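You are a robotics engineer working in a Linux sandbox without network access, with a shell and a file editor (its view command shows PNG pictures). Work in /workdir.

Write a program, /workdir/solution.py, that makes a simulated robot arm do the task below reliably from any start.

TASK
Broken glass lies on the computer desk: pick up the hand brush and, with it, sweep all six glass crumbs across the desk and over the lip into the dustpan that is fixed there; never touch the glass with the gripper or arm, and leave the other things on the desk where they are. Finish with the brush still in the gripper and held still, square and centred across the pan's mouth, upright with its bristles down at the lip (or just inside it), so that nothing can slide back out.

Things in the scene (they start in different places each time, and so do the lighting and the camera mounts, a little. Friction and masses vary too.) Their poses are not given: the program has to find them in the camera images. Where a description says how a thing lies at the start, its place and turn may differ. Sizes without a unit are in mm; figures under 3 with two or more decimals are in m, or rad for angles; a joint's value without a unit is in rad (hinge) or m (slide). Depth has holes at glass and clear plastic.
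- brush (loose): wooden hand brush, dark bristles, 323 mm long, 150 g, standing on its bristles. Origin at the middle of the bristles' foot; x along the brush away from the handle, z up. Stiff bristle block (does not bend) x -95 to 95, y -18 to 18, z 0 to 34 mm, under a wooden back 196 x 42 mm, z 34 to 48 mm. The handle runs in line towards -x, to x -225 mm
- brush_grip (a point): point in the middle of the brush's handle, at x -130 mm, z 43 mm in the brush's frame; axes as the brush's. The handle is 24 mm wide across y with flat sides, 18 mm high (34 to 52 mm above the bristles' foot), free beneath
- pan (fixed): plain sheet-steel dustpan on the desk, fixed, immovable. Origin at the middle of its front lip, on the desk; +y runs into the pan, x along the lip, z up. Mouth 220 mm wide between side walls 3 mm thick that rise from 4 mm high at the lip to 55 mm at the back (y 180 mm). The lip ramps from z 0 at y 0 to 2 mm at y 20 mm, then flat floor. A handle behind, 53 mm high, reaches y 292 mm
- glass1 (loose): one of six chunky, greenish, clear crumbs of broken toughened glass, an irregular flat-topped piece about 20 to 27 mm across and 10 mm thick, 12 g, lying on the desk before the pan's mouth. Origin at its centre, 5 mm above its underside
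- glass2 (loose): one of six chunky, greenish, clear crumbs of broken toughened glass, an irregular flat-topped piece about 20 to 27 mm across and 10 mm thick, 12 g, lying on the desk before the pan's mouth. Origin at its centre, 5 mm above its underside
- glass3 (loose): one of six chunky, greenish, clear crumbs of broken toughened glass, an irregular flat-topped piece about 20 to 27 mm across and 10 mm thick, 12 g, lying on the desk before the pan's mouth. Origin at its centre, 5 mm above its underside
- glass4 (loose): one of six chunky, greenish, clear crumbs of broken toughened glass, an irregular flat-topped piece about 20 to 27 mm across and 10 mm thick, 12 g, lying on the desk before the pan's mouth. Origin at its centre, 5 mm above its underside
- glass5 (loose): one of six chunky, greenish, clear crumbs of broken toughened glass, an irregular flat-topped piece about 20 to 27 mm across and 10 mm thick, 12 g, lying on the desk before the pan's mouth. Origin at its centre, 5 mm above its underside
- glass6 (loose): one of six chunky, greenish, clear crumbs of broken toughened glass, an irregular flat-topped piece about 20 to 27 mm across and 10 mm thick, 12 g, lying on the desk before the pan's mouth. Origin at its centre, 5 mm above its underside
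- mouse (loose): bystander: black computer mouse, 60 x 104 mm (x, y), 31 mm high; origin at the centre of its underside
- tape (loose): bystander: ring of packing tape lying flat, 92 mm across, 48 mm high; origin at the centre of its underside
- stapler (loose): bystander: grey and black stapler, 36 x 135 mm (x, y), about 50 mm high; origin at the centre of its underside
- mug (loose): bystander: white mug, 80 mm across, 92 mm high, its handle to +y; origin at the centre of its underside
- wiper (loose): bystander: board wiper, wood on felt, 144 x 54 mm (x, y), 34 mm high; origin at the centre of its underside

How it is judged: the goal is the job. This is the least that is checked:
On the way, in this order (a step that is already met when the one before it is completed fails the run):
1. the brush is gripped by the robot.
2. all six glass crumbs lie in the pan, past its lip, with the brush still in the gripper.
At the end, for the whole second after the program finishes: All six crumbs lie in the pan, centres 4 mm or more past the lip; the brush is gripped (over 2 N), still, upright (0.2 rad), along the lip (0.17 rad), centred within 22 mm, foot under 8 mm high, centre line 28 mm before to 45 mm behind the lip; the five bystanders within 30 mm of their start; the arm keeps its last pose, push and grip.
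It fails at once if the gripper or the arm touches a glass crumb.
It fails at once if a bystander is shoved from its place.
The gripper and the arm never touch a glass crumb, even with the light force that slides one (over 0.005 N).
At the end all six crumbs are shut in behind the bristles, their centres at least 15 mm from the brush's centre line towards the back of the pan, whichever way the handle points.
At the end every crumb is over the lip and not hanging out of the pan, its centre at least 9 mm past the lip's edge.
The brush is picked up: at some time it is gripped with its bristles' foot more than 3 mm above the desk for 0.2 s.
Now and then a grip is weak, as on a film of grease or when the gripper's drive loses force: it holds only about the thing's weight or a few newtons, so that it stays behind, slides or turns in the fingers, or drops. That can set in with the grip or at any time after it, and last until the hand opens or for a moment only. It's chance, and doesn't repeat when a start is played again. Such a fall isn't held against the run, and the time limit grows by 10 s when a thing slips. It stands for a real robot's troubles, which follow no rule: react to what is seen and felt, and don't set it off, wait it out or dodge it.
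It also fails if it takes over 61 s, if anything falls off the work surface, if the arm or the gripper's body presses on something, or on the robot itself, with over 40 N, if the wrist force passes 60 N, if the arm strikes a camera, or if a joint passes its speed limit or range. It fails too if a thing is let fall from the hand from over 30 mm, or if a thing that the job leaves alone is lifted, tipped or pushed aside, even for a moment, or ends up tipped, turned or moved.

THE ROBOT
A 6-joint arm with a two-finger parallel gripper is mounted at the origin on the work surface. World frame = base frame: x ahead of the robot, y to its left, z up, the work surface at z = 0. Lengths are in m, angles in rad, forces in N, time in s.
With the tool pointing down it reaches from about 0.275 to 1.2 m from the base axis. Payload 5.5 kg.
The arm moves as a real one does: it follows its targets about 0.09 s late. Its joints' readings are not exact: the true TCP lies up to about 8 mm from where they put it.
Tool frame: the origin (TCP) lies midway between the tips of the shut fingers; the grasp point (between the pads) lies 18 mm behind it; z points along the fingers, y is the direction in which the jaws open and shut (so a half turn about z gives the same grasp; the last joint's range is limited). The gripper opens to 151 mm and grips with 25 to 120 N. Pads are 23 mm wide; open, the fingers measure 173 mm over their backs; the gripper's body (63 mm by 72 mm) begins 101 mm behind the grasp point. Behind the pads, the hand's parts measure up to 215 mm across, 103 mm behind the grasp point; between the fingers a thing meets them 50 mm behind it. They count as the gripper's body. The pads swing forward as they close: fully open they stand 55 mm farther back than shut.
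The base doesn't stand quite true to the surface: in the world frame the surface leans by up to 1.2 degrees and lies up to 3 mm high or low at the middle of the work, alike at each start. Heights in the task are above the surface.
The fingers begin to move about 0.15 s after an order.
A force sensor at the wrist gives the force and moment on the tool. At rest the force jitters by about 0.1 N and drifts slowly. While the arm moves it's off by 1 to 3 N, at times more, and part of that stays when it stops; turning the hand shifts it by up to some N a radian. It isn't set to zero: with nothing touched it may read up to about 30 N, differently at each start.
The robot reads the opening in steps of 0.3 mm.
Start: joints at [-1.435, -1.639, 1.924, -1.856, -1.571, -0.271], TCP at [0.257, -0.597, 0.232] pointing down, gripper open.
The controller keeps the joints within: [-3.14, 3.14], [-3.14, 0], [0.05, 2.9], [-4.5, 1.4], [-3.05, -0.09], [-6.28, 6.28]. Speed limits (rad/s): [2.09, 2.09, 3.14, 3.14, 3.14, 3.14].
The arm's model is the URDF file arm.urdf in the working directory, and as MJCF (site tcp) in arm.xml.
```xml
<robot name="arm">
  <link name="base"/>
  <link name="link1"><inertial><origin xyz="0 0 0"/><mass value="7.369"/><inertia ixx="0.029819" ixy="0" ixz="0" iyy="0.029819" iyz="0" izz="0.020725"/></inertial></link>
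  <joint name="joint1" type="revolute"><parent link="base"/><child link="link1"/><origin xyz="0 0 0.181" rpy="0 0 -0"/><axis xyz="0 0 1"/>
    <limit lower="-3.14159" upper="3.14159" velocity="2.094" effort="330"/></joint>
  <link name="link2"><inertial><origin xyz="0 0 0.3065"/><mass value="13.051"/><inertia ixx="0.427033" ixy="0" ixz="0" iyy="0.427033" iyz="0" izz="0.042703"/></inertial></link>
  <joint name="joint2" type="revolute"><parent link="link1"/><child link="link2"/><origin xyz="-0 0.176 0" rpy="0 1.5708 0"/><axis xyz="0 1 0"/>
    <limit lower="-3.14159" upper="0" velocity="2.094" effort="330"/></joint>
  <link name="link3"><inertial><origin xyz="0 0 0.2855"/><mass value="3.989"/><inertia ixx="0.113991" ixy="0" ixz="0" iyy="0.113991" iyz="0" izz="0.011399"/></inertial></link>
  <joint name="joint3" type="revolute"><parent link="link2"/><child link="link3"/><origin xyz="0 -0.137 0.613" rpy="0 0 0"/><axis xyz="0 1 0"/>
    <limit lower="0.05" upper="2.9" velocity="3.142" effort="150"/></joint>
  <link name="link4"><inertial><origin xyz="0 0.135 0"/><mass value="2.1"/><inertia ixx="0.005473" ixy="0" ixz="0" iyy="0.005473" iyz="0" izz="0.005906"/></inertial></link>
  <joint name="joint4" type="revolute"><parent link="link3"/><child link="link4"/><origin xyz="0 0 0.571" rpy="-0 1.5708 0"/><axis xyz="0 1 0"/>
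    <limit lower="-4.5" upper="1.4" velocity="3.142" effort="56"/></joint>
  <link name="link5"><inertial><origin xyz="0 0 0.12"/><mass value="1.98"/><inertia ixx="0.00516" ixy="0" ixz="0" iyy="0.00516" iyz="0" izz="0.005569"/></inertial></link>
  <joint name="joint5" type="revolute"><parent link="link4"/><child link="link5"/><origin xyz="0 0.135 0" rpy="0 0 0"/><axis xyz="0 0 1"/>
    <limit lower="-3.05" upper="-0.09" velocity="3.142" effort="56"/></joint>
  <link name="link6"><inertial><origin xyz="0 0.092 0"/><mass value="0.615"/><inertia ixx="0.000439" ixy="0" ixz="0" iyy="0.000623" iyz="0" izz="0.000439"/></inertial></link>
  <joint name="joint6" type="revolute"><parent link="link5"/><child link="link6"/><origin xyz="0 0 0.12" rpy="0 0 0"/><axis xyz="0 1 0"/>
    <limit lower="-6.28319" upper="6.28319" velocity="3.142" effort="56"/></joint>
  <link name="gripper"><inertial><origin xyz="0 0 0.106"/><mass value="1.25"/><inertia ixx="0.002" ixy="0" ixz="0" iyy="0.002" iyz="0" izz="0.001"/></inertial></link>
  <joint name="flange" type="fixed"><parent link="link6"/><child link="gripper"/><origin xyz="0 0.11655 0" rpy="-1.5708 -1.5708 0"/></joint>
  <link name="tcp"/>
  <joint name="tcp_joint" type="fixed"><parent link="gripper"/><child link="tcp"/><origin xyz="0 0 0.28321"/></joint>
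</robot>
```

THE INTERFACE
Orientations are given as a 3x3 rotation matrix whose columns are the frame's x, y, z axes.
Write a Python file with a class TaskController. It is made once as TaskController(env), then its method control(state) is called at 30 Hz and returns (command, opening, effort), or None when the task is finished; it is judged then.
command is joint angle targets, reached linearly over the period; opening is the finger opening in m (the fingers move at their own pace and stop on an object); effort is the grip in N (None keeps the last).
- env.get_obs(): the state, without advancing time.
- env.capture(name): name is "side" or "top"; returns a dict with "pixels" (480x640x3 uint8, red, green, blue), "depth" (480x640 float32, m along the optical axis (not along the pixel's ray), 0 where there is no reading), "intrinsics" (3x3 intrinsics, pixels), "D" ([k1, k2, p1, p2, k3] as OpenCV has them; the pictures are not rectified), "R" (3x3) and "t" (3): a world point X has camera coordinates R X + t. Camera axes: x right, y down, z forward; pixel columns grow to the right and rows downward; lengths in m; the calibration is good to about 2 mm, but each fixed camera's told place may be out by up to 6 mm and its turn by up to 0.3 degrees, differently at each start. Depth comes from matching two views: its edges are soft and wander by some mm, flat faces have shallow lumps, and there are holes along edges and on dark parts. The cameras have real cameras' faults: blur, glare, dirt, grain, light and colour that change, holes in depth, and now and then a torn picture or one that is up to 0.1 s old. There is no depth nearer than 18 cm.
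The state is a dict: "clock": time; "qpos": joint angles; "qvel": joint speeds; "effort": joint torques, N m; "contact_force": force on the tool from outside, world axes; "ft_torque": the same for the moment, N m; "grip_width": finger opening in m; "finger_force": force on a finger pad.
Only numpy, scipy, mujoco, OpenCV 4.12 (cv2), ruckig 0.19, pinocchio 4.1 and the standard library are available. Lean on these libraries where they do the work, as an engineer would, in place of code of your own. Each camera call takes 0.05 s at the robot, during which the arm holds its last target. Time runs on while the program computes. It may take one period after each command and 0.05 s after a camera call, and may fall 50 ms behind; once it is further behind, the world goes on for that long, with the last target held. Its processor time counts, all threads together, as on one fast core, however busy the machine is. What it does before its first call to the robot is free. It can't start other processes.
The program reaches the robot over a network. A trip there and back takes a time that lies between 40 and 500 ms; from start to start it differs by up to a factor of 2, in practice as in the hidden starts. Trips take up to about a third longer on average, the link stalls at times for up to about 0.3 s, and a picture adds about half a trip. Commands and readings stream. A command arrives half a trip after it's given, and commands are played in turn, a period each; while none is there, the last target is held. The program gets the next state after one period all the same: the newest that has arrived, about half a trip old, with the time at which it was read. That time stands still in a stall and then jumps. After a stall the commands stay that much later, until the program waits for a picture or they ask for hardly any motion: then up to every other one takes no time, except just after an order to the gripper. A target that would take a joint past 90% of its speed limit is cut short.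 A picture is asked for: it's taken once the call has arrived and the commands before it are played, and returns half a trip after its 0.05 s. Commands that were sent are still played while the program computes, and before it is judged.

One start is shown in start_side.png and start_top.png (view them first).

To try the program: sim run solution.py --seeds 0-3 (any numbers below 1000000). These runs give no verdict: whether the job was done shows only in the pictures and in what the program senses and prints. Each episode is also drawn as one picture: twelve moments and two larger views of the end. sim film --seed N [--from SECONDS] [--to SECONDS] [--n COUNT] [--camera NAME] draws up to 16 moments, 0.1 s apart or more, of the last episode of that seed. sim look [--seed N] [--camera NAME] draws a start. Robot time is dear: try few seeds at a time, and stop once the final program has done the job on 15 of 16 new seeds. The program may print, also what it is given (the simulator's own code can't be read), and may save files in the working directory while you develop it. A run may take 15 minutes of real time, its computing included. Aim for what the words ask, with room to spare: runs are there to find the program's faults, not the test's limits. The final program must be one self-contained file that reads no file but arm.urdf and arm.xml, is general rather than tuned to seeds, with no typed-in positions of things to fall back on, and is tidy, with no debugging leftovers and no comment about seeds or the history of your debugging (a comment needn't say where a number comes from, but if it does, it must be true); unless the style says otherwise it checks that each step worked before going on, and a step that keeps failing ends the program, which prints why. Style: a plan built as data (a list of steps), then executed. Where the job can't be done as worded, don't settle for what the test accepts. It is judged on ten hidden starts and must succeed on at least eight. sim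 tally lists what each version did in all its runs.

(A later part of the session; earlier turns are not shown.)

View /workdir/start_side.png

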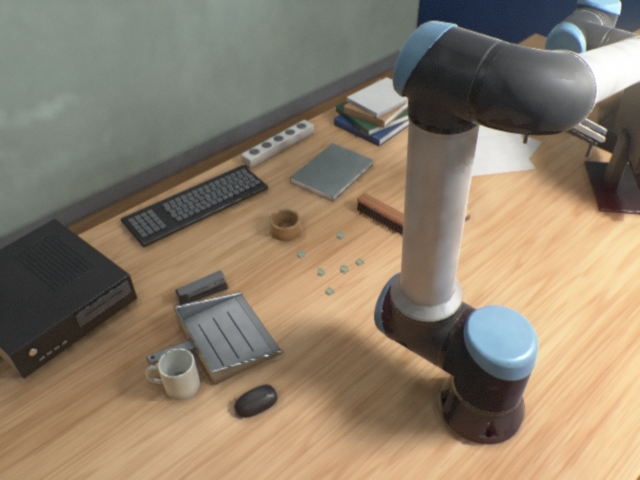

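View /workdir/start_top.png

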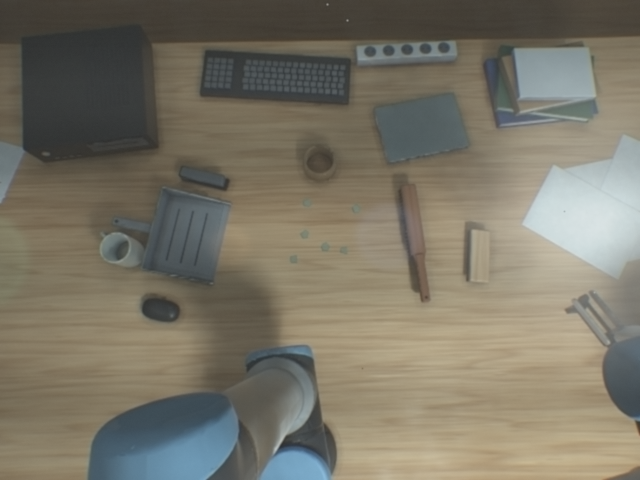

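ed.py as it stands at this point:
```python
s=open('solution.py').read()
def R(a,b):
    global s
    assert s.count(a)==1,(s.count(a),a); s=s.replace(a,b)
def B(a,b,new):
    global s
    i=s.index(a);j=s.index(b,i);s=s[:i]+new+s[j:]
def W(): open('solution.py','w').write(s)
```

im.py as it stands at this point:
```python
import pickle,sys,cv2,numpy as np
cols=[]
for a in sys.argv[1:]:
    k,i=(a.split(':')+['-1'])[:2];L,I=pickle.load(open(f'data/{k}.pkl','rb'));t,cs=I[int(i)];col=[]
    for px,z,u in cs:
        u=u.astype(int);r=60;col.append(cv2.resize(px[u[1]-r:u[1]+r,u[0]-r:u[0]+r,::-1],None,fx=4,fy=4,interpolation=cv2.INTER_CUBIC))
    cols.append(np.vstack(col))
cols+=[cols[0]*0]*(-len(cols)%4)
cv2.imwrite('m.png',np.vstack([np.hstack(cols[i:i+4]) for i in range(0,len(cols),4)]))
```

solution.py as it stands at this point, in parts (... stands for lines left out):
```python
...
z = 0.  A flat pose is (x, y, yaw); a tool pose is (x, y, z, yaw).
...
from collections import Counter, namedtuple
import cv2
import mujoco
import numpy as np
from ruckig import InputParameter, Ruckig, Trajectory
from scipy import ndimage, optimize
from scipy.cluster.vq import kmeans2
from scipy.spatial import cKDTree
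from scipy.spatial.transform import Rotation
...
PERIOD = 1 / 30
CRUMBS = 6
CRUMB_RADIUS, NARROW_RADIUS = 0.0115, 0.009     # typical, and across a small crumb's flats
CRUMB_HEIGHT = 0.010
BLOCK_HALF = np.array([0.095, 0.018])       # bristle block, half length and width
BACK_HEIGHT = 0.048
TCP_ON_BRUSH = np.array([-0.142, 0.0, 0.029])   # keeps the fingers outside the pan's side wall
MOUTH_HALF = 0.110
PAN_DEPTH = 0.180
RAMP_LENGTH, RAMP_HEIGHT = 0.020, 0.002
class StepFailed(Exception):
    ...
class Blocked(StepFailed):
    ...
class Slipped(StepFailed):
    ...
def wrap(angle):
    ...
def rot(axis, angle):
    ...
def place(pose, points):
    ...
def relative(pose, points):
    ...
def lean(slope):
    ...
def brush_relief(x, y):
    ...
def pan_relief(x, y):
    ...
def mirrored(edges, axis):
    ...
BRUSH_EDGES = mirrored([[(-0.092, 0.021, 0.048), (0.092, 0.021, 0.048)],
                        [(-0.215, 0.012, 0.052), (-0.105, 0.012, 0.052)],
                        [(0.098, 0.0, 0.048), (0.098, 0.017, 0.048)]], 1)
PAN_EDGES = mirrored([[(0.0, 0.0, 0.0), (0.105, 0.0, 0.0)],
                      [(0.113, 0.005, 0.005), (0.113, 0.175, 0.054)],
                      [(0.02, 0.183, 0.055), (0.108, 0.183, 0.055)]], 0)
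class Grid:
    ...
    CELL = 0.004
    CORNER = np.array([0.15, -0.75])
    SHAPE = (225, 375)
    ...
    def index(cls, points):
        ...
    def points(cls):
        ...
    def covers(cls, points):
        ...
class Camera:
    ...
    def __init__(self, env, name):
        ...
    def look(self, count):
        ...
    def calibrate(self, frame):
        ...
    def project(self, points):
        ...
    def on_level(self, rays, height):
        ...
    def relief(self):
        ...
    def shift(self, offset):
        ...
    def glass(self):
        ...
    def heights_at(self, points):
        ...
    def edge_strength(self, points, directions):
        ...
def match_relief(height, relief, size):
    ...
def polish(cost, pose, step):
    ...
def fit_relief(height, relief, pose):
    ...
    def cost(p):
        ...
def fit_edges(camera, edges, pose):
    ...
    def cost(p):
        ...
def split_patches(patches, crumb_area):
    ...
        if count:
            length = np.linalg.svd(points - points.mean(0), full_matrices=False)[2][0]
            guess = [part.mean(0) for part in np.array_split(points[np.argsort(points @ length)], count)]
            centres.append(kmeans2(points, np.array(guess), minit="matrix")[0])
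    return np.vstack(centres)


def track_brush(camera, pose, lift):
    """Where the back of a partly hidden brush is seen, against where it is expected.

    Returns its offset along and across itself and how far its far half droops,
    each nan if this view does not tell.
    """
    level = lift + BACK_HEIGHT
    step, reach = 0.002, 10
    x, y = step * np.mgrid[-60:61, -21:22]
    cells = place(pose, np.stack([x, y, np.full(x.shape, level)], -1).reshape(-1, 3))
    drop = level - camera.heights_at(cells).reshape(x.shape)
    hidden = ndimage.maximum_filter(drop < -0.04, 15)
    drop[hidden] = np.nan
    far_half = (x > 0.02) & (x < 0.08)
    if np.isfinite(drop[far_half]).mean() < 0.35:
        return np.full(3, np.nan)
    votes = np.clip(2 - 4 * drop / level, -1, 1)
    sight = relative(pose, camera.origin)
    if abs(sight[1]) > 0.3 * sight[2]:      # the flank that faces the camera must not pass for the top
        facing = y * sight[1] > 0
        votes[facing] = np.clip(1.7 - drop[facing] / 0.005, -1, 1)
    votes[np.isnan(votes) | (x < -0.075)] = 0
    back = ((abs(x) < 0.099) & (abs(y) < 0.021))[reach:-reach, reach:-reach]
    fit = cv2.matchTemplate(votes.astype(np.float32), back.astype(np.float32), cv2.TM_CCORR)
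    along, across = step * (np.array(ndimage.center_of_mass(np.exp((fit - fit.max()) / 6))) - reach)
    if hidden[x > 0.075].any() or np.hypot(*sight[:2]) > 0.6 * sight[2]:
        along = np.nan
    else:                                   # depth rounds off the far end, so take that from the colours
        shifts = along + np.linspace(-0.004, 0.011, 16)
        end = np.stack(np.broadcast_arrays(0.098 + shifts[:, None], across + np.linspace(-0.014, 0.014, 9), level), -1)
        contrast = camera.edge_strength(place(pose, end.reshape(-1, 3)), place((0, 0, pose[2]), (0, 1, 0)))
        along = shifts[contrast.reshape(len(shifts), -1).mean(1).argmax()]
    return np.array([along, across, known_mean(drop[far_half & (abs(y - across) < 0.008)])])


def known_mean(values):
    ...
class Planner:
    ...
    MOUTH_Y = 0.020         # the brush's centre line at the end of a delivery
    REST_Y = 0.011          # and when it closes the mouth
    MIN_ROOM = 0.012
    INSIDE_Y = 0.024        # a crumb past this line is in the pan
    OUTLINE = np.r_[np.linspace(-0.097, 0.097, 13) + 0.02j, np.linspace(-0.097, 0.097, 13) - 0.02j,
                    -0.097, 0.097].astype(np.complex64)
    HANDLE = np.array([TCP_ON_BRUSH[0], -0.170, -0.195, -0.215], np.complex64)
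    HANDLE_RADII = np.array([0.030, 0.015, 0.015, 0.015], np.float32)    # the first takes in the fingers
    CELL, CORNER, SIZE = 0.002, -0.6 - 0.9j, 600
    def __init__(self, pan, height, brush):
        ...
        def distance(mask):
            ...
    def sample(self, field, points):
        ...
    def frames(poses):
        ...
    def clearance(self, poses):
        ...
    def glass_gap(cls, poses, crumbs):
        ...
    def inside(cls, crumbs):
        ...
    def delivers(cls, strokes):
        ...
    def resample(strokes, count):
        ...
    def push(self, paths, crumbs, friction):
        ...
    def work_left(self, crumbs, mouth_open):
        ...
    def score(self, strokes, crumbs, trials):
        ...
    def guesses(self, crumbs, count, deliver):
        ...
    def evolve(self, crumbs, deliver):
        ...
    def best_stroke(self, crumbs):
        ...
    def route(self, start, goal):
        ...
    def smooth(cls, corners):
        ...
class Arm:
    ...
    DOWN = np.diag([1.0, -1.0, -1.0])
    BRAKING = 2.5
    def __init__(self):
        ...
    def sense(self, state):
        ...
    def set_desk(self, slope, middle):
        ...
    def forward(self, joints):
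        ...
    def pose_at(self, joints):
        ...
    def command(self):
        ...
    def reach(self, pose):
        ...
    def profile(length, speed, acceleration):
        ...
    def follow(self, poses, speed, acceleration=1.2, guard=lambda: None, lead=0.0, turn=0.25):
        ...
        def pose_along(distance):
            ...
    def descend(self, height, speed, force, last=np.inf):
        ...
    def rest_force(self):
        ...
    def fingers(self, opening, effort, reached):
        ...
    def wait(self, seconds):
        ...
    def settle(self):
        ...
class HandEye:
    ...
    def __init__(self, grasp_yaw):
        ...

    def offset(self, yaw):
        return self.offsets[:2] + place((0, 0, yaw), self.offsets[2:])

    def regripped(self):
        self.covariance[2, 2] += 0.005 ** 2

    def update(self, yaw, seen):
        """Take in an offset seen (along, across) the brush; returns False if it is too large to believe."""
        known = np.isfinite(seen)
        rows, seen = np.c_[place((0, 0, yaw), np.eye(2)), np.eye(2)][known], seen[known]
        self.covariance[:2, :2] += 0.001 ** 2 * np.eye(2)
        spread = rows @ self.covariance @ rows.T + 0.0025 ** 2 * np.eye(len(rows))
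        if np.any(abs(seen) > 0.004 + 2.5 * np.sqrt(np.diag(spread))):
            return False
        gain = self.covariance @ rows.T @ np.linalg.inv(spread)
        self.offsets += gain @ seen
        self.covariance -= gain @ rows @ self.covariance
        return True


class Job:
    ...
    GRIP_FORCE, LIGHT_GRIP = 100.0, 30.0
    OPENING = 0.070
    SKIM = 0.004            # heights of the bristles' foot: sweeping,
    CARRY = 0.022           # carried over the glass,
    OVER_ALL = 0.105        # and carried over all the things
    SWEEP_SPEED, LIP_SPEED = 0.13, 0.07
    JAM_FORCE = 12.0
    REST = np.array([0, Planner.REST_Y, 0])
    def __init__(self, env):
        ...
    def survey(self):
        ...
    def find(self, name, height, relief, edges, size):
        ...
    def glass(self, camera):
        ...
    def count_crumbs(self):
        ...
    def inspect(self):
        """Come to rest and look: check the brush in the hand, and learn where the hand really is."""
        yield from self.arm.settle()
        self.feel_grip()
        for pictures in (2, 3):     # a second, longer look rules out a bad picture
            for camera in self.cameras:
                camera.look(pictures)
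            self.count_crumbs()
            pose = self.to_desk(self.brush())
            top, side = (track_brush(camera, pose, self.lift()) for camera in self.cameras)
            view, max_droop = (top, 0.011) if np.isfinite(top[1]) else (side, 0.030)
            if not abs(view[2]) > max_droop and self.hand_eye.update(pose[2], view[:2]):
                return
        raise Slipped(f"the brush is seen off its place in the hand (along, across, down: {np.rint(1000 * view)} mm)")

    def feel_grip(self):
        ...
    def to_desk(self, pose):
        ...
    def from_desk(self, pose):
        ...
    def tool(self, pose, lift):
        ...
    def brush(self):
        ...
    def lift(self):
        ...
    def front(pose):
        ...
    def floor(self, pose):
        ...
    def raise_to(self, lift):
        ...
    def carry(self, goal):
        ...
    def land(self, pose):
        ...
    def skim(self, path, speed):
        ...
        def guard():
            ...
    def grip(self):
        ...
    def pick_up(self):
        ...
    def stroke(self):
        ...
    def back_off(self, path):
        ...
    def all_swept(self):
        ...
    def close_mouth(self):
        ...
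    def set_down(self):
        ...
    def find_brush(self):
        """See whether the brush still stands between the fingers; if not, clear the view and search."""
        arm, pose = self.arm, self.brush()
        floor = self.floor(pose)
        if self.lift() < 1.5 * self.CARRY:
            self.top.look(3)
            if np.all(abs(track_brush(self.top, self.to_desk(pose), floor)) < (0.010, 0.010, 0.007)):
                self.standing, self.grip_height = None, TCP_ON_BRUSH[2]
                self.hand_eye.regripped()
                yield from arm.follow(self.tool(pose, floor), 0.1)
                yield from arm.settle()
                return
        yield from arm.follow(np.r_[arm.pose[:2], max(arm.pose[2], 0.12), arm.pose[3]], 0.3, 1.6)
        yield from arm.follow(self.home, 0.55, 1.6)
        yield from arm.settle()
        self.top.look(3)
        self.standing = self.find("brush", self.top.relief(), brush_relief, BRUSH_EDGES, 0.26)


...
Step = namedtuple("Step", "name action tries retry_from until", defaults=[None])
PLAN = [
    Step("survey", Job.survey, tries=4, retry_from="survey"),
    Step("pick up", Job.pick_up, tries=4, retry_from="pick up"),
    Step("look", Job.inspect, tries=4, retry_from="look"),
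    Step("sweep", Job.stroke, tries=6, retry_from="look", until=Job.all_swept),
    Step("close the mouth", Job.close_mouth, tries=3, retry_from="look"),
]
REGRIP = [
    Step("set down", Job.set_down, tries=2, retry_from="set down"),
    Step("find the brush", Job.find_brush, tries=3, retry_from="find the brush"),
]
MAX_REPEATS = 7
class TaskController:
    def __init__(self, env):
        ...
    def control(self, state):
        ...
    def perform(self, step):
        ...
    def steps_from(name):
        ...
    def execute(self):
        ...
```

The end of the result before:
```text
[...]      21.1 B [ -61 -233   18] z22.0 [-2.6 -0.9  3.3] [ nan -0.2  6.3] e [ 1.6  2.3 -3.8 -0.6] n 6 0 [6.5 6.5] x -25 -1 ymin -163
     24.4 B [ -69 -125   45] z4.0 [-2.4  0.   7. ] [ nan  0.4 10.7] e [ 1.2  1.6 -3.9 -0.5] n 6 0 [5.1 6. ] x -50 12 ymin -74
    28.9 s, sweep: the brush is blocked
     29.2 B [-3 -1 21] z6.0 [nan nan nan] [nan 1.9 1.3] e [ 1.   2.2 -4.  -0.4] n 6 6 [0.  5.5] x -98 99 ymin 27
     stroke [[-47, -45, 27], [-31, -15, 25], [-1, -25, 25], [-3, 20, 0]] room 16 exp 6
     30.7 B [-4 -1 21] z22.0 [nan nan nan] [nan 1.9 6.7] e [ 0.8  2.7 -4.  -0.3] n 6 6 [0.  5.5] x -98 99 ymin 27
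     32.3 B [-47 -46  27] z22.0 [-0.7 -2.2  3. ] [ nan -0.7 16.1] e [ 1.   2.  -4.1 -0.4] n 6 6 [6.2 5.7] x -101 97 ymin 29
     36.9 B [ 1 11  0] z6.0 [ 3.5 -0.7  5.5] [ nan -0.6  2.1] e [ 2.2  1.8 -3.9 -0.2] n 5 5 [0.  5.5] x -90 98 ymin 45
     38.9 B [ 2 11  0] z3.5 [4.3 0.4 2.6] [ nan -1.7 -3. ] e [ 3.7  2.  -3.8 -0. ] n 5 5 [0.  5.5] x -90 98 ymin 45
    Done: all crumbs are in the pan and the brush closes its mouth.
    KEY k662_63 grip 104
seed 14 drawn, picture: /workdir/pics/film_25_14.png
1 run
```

```bash
cd /workdir; python - <<'E'
from ed import *
R("def track_brush(camera, pose, lift):","def track_brush(camera, pose, lift, plain_ground):")
R('''    if np.isfinite(drop[far_half]).mean() < 0.35:''','''    sight = relative(pose, camera.origin)
    slanting = np.hypot(*sight[:2]) > 0.6 * sight[2]
    if np.isfinite(drop[far_half]).mean() < (0.75 if slanting else 0.35):''')
R("-1, 1)\n    sight = relative(pose, camera.origin)\n","-1, 1)\n")
R("or np.hypot(*sight[:2]) > 0.6 * sight[2]:","or slanting:")
R("    else:                                   # depth rounds","    elif plain_ground:                      # depth rounds")
R("def update(self, yaw, seen):","def update(self, yaw, seen, noise):")
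R("0.0025 ** 2 * np.eye(len(rows))","np.diag(np.square(noise)[known])")
R("0.004 + 2.5 * np.sqrt","0.005 + 2 * np.sqrt")
R("track_brush(camera, pose, self.lift()) for","track_brush(camera, pose, self.lift(), plain) for")
R("        for pictures in (2, 3): ","        plain = self.front(self.brush()) < -0.04        # the pan's edges can pass for the brush's end\n        noise = (0.0025 if plain else 0.005, 0.0025)\n        for pictures in (2, 3): ")
R("view[:2]):","view[:2], noise):")
R("(top, 0.011)","(top, 0.013)")
R("self.to_desk(pose), floor))","self.to_desk(pose), floor, False))")
W()
E
sed -i 's/(c,p,l)/(*a)/g' dbg.py; cat solution.py dbg.py > dev.py; sim run dev.py --seeds 20-27 | tee run1.log | cut -c1-170; python im.py $(grep KEY run1.log | awk '{print $2}')
```

View /workdir/m.png

```text
seed 20: ran (17.42 s, 0.63 s of it while the program computed)
  peaks (forces smoothed over 0.04 s; joint_speed as a share of its limit): {'wrist_N': 9.75, 'joint_speed': 0.31}
  printed:
     5.1 B [  78 -389   22] z22.0 [-1.1 -2.   2.5] [ nan -1.6 11.5] e [ 0.5 -1.4 -0.4 -0.2] n 6 0 [6.2 6.2] x -51 125 ymin -240
     stroke [[82, -318, 12], [22, -197, 18], [5, -61, -1], [-3, 20, 0]] room 16 exp 6
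     6.9 B [  82 -318   12] z22.0 [ 0.5 -0.   2.9] [ nan -3.8  4.7] e [ 0.5 -1.4 -0.2 -0.2] n 6 0 [6.2 6.2] x -51 125 ymin -240
     11.3 B [  8 -63  -1] z4.0 [5.6 0.2 4.9] [ nan -0.3  7.4] e [ 1.7 -2.2  0.7  0.4] n 6 0 [1.  6.1] x -75 76 ymin -35
     14.0 B [ 0 11  0] z6.0 [-0.1 -0.8  5.6] [ nan -1.2  6.7] e [ 1.4 -2.4  1.   0.4] n 6 6 [0.  6.2] x -82 69 ymin 47
     15.4 B [ 0 11  0] z4.7 [0.1 1.3 4.2] [nan 1.1 6. ] e [ 1.7 -2.   0.7  0.4] n 6 6 [0.  6.2] x -82 69 ymin 47
    Done: all crumbs are in the pan and the brush closes its mouth.
    KEY k547_85 grip 104
seed 21: ran (19.97 s, 1.14 s of it while the program computed)
  peaks (forces smoothed over 0.04 s; joint_speed as a share of its limit): {'wrist_N': 10.72, 'joint_speed': 0.36}
  printed:
     5.2 B [  73 -471  -13] z22.0 [-2.5  2.7  3.7] [ nan -4.9 11. ] e [ 0.5  1.9 -0.9  0.3] n 6 0 [6.2 6.2] x -101 82 ymin -310
     stroke [[50, -379, 16], [-24, -227, 8], [-9, -52, 0], [2, 20, 0]] room 14 exp 6
     7.7 B [  49 -379   16] z22.0 [-0.8  0.8  1.8] [nan 0.1 5. ] e [-0.   2.  -0.6  0.5] n 6 0 [6.2 6.2] x -101 82 ymin -310
     12.7 B [ -9 -61   0] z4.0 [2.6 1.7 2.7] [ nan -1.2 -4.4] e [ 0.8  2.5 -0.4  0.5] n 6 0 [0.  5.9] x -92 68 ymin -33
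     15.5 B [ 0 11  0] z6.0 [-4.1 -0.4  3. ] [nan nan nan] e [ 0.4  2.4 -0.5  0.5] n 6 6 [0. 6.] x -79 81 ymin 47
     17.8 B [ 0 11  0] z1.8 [-3.6 -0.   2.2] [ nan -0.1  7.9] e [-0.   2.5 -0.6  0.5] n 6 6 [1. 6.] x -79 81 ymin 47
    Done: all crumbs are in the pan and the brush closes its mouth.
    KEY k615_145 grip 104
seed 22: ran (19.49 s, 0.62 s of it while the program computed)
  peaks (forces smoothed over 0.04 s; joint_speed as a share of its limit): {'wrist_N': 10.27, 'joint_speed': 0.29}
  printed:
     5.5 B [  20 -347   16] z22.0 [-1.5  2.   2.2] [ nan -2.  12.9] e [-0.6  1.3 -0.5  0.2] n 6 0 [6.2 6.2] x -71 94 ymin -260
     stroke [[-7, -311, -1], [19, -172, -3], [4, -58, 0], [-1, 20, 0]] room 17 exp 6
     7.7 B [  -7 -312   -1] z22.0 [ 0.7 -1.   1.6] [ nan -1.1 13.3] e [-0.9  0.7  0.1  0.2] n 6 0 [6.2 6.2] x -71 94 ymin -260
     12.1 B [  5 -61   0] z4.0 [1.  3.9 1.6] [nan 1.9 7.6] e [ 0.2  2.1 -0.8  0.4] n 6 0 [0.5 6. ] x -75 91 ymin -37
     15.1 B [ 0 11  0] z6.0 [-3.8 -0.8 -0.6] [ nan -3.4  5.3] e [-0.2  1.9 -0.8  0.4] n 6 6 [0.  6.1] x -79 88 ymin 43
     17.2 B [ 0 11  0] z2.1 [-1.4  0.1 -0.4] [ nan -3.3  2.9] e [-0.4  1.9 -0.8  0.3] n 6 6 [0.  6.1] x -79 88 ymin 43
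    Done: all crumbs are in the pan and the brush closes its mouth.
    KEY k550_104 grip 104
seed 23: ran (27.07 s, 0.93 s of it while the program computed)
  peaks (forces smoothed over 0.04 s; joint_speed as a share of its limit): {'wrist_N': 9.91, 'joint_speed': 0.34}
  printed:
     5.0 B [  88 -422    4] z22.0 [2.7 0.4 4.4] [nan 3.  3.2] e [0.3 0.3 1.  0. ] n 6 0 [6.2 6.2] x -40 114 ymin -303
     stroke [[55, -358, 0], [29, -195, 4], [0, -35, 2], [-1, 20, 0]] room 18 exp 6
     6.7 B [  56 -358    0] z22.0 [2.6 0.  3.6] [nan 2.1 9.6] e [0.7 0.1 1.5 0.1] n 6 0 [6.2 6.2] x -40 114 ymin -303
     11.5 B [  5 -65   2] z4.0 [11.4  3.6  3.9] [ nan -2.3 14.2] [12.8  2.4  2.7] [ nan -1.6  9.5] e [0.7 0.1 1.5 0.1] n 6 0 [0.  5.8] x -62 76 ymin -42
    11.5 s, sweep: the brush is seen off its place in the hand (along, across, down: [13.  2.  3.] mm)
     15.9 B [  8 -64   2] z22.0 [2.8 2.  3.7] [ nan -4.1 24. ] e [1.  1.  3.6 0.2] n 6 0 [0.  6.1] x -62 76 ymin -41
     stroke [[15, -108, 2], [11, -100, 1], [2, -43, 0], [-2, 20, 0]] room 18 exp 6
     17.5 B [  15 -108    2] z22.0 [-0.2 -0.1  5.5] [ nan -1.1 15.5] e [1.  1.  3.5 0.2] n 6 0 [3.3 6.1] x -62 76 ymin -41
     20.3 B [  3 -62   0] z4.0 [-5.9  2.   3.3] [ nan -6.7 14.5] e [0.3 1.9 2.  0.1] n 6 0 [0.5 5.7] x -60 76 ymin -37
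     23.1 B [ 0 12  0] z6.0 [-2.7  1.7  2.2] [ nan -4.5  3.5] e [0.3 2.5 1.8 0.1] n 6 6 [0. 6.] x -67 72 ymin 44
     25.0 B [ 0 11  0] z2.6 [0.8 0.6 1.4] [ nan -6.3  2.6] e [0.4 2.7 1.8 0.1] n 6 6 [0. 6.] x -67 72 ymin 44
    Done: all crumbs are in the pan and the brush closes its mouth.
    KEY k572_186 grip 104
seed 24: ran (18.03 s, 0.61 s of it while the program computed)
  peaks (forces smoothed over 0.04 s; joint_speed as a share of its limit): {'wrist_N': 10.78, 'joint_speed': 0.35}
  printed:
     5.1 B [  88 -375   -5] z22.0 [-4.2  3.9  4.5] [nan 0.9 9.7] e [-0.1  2.8 -1.5  0.4] n 6 0 [6.2 6.2] x -10 120 ymin -269
     stroke [[92, -297, 23], [62, -209, 21], [9, -47, 1], [-3, 20, 0]] room 15 exp 6
     7.0 B [  89 -297   23] z22.0 [-5.2  1.8  3.9] [ nan -0.   2.4] e [-1.8  1.9 -1.8  1.3] n 6 0 [6.2 6.2] x -10 120 ymin -269
     11.2 B [ 16 -69   3] z4.0 [ 1.3 -2.   3.8] [nan 0.2 5.8] e [-1.9  1.2 -1.3  1.2] n 6 0 [0.8 6.1] x -59 90 ymin -46
     14.1 B [ 0 11  0] z6.0 [-1.8 -1.2  4.1] [nan 1.5 4.4] e [-2.3  0.8 -1.1  1.1] n 6 6 [0.  6.2] x -74 75 ymin 47
     15.9 B [ 0 11  0] z3.2 [ 1.6 -0.   2.7] [nan 0.6 4. ] e [-2.1  0.8 -1.   1.2] n 6 6 [0.  6.2] x -74 75 ymin 47
    Done: all crumbs are in the pan and the brush closes its mouth.
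    KEY k538_124 grip 104
seed 25: ran (18.49 s, 0.63 s of it while the program computed)
  peaks (forces smoothed over 0.04 s; joint_speed as a share of its limit): {'wrist_N': 9.24, 'joint_speed': 0.31}
  printed:
     5.0 B [   8 -435    5] z22.0 [0.  2.  4.5] [nan nan nan] e [-0.1  1.5  0.   0.2] n 6 0 [6.2 6.2] x -37 119 ymin -257
     stroke [[67, -294, 19], [62, -189, 16], [5, -49, 5], [-2, 20, 0]] room 18 exp 6
     6.8 B [  66 -294   19] z22.0 [-2.3 -0.   3.3] [nan 1.7 5.2] e [-0.3  1.1 -0.5  0.4] n 6 0 [6.2 6.2] x -37 119 ymin -257
     11.3 B [ 15 -74   7] z4.0 [ 0.5 -0.4  1. ] [nan 0.4 8.3] e [-0.3  0.9 -0.4  0.4] n 6 0 [0.  5.9] x -59 85 ymin -53
     14.3 B [ 0 10  0] z6.0 [-1.6 -2.7  5. ] [ nan -1.3  6.4] e [-1.4  0.   0.6  0.3] n 6 6 [0.  6.1] x -70 75 ymin 45
     16.4 B [ 0 11  0] z2.6 [-0.5 -0.   5.9] [nan 0.2 4.6] e [-1.5  0.   0.6  0.3] n 6 6 [0.  6.1] x -70 75 ymin 45
    Done: all crumbs are in the pan and the brush closes its mouth.
    KEY k534_112 grip 104
seed 26: ran (27.75 s, 0.89 s of it while the program computed)
  peaks (forces smoothed over 0.04 s; joint_speed as a share of its limit): {'wrist_N': 10.45, 'joint_speed': 0.36}
  printed:
     5.0 B [  -3 -346  -14] z22.0 [4.8 2.1 2.8] [ nan  4.  12.1] e [0.7 1.4 1.7 0.2] n 6 0 [6.2 6.2] x -78 87 ymin -223
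     stroke [[-12, -287, 2], [13, -177, -2], [0, -21, 12], [-1, 20, 0]] room 16 exp 6
     6.7 B [ -14 -287    2] z22.0 [-4.8  0.1  2.4] [nan 0.2 4.1] e [-0.   0.7  0.5  0.6] n 6 0 [6.2 6.2] x -78 87 ymin -223
     10.7 B [  6 -72   7] z4.0 [5.5 2.3 3.4] [nan 2.  4.9] e [-0.1  2.3  2.5  0.3] n 6 0 [1.2 6. ] x -87 98 ymin -59
     13.7 B [ 0 12  0] z6.0 [-0.   1.9  1.6] [nan 2.  9.5] e [-0.2  2.9  2.5  0.3] n 4 4 [0.  4.5] x -33 95 ymin 46
     14.7 B [ 0 12  0] z22.0 [1.  0.2 2.5] [ nan -0.  10.2] e [-0.1  3.   2.5  0.3] n 6 6 [0.  6.3] x -92 95 ymin 44
     16.8 B [  -5 -348  -14] z22.0 [ 0.8 -2.   2.2] [ nan  1.6 12.9] e [-0.9  2.3  3.5  0.3] n 6 6 [0.  6.3] x -92 95 ymin 44
     stroke [[-29, -86, 0], [-5, -58, 0], [-2, -36, 1], [2, 20, 0]] room 18 exp 6
     18.8 B [-25 -86   0] z22.0 [10.2  0.   3.8] [nan 0.1 6.9] e [ 2.1  3.   4.2 -0.1] n 6 6 [0.  6.3] x -92 95 ymin 44
     23.5 B [-1 12  0] z6.0 [-4.7  2.   1.8] [nan 1.4 8.4] e [ 1.4  3.5  4.3 -0. ] n 6 6 [0.  6.3] x -92 95 ymin 44
     25.6 B [ 0 11  0] z2.3 [-2.6  1.5  1.3] [nan 1.3 8.9] e [0.9 3.9 4.4 0. ] n 4 4 [0.  4.5] x -33 95 ymin 46
    Done: all crumbs are in the pan and the brush closes its mouth.
    KEY k567_78 grip 104
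seed 27: ran (17.62 s, 0.64 s of it while the program computed)
  peaks (forces smoothed over 0.04 s; joint_speed as a share of its limit): {'wrist_N': 10.87, 'joint_speed': 0.34}
  printed:
     5.0 B [  45 -432  -15] z22.0 [-1.5  3.2  4.9] [ nan -5.3  6.6] e [ 0.6  2.2 -0.5  0.4] n 6 0 [6.2 6.5] x -67 98 ymin -248
     stroke [[38, -292, -8], [26, -160, 9], [7, -61, 3], [0, 20, 0]] room 16 exp 6
     6.8 B [  38 -293   -8] z22.0 [-0.8 -3.4  4.1] [ nan -6.2  8.8] e [ 0.9  0.5 -1.5  0.2] n 6 0 [5.  6.2] x -67 98 ymin -248
     11.1 B [  9 -68   4] z4.0 [ 0.6 -0.2  5.2] [ nan  1.5 13.5] e [ 1.2  0.5 -1.5  0.1] n 6 0 [0.3 5.9] x -79 97 ymin -47
     13.9 B [ 0 10  0] z6.0 [-3.7 -1.7  4.4] [nan 0.1 4. ] e [ 1.1 -0.2 -2.   0.1] n 6 6 [0.  6.6] x -83 93 ymin 46
     15.6 B [ 0 11  0] z4.0 [-3.4  0.4  3.2] [ nan -0.9  8. ] e [ 0.7 -0.1 -2.1  0.2] n 6 6 [0.  6.1] x -83 93 ymin 46
    Done: all crumbs are in the pan and the brush closes its mouth.
    KEY k564_131 grip 104
seed 20 drawn, picture: /workdir/pics/film_33_20.png
seed 21 drawn, picture: /workdir/pics/film_33_21.png
seed 22 drawn, picture: /workdir/pics/film_33_22.png
seed 23 drawn, picture: /workdir/pics/film_33_23.png
seed 24 drawn, picture: /workdir/pics/film_33_24.png
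seed 25 drawn, picture: /workdir/pics/film_33_25.png
seed 26 drawn, picture: /workdir/pics/film_33_26.png
seed 27 drawn, picture: /workdir/pics/film_33_27.png
8 run
```

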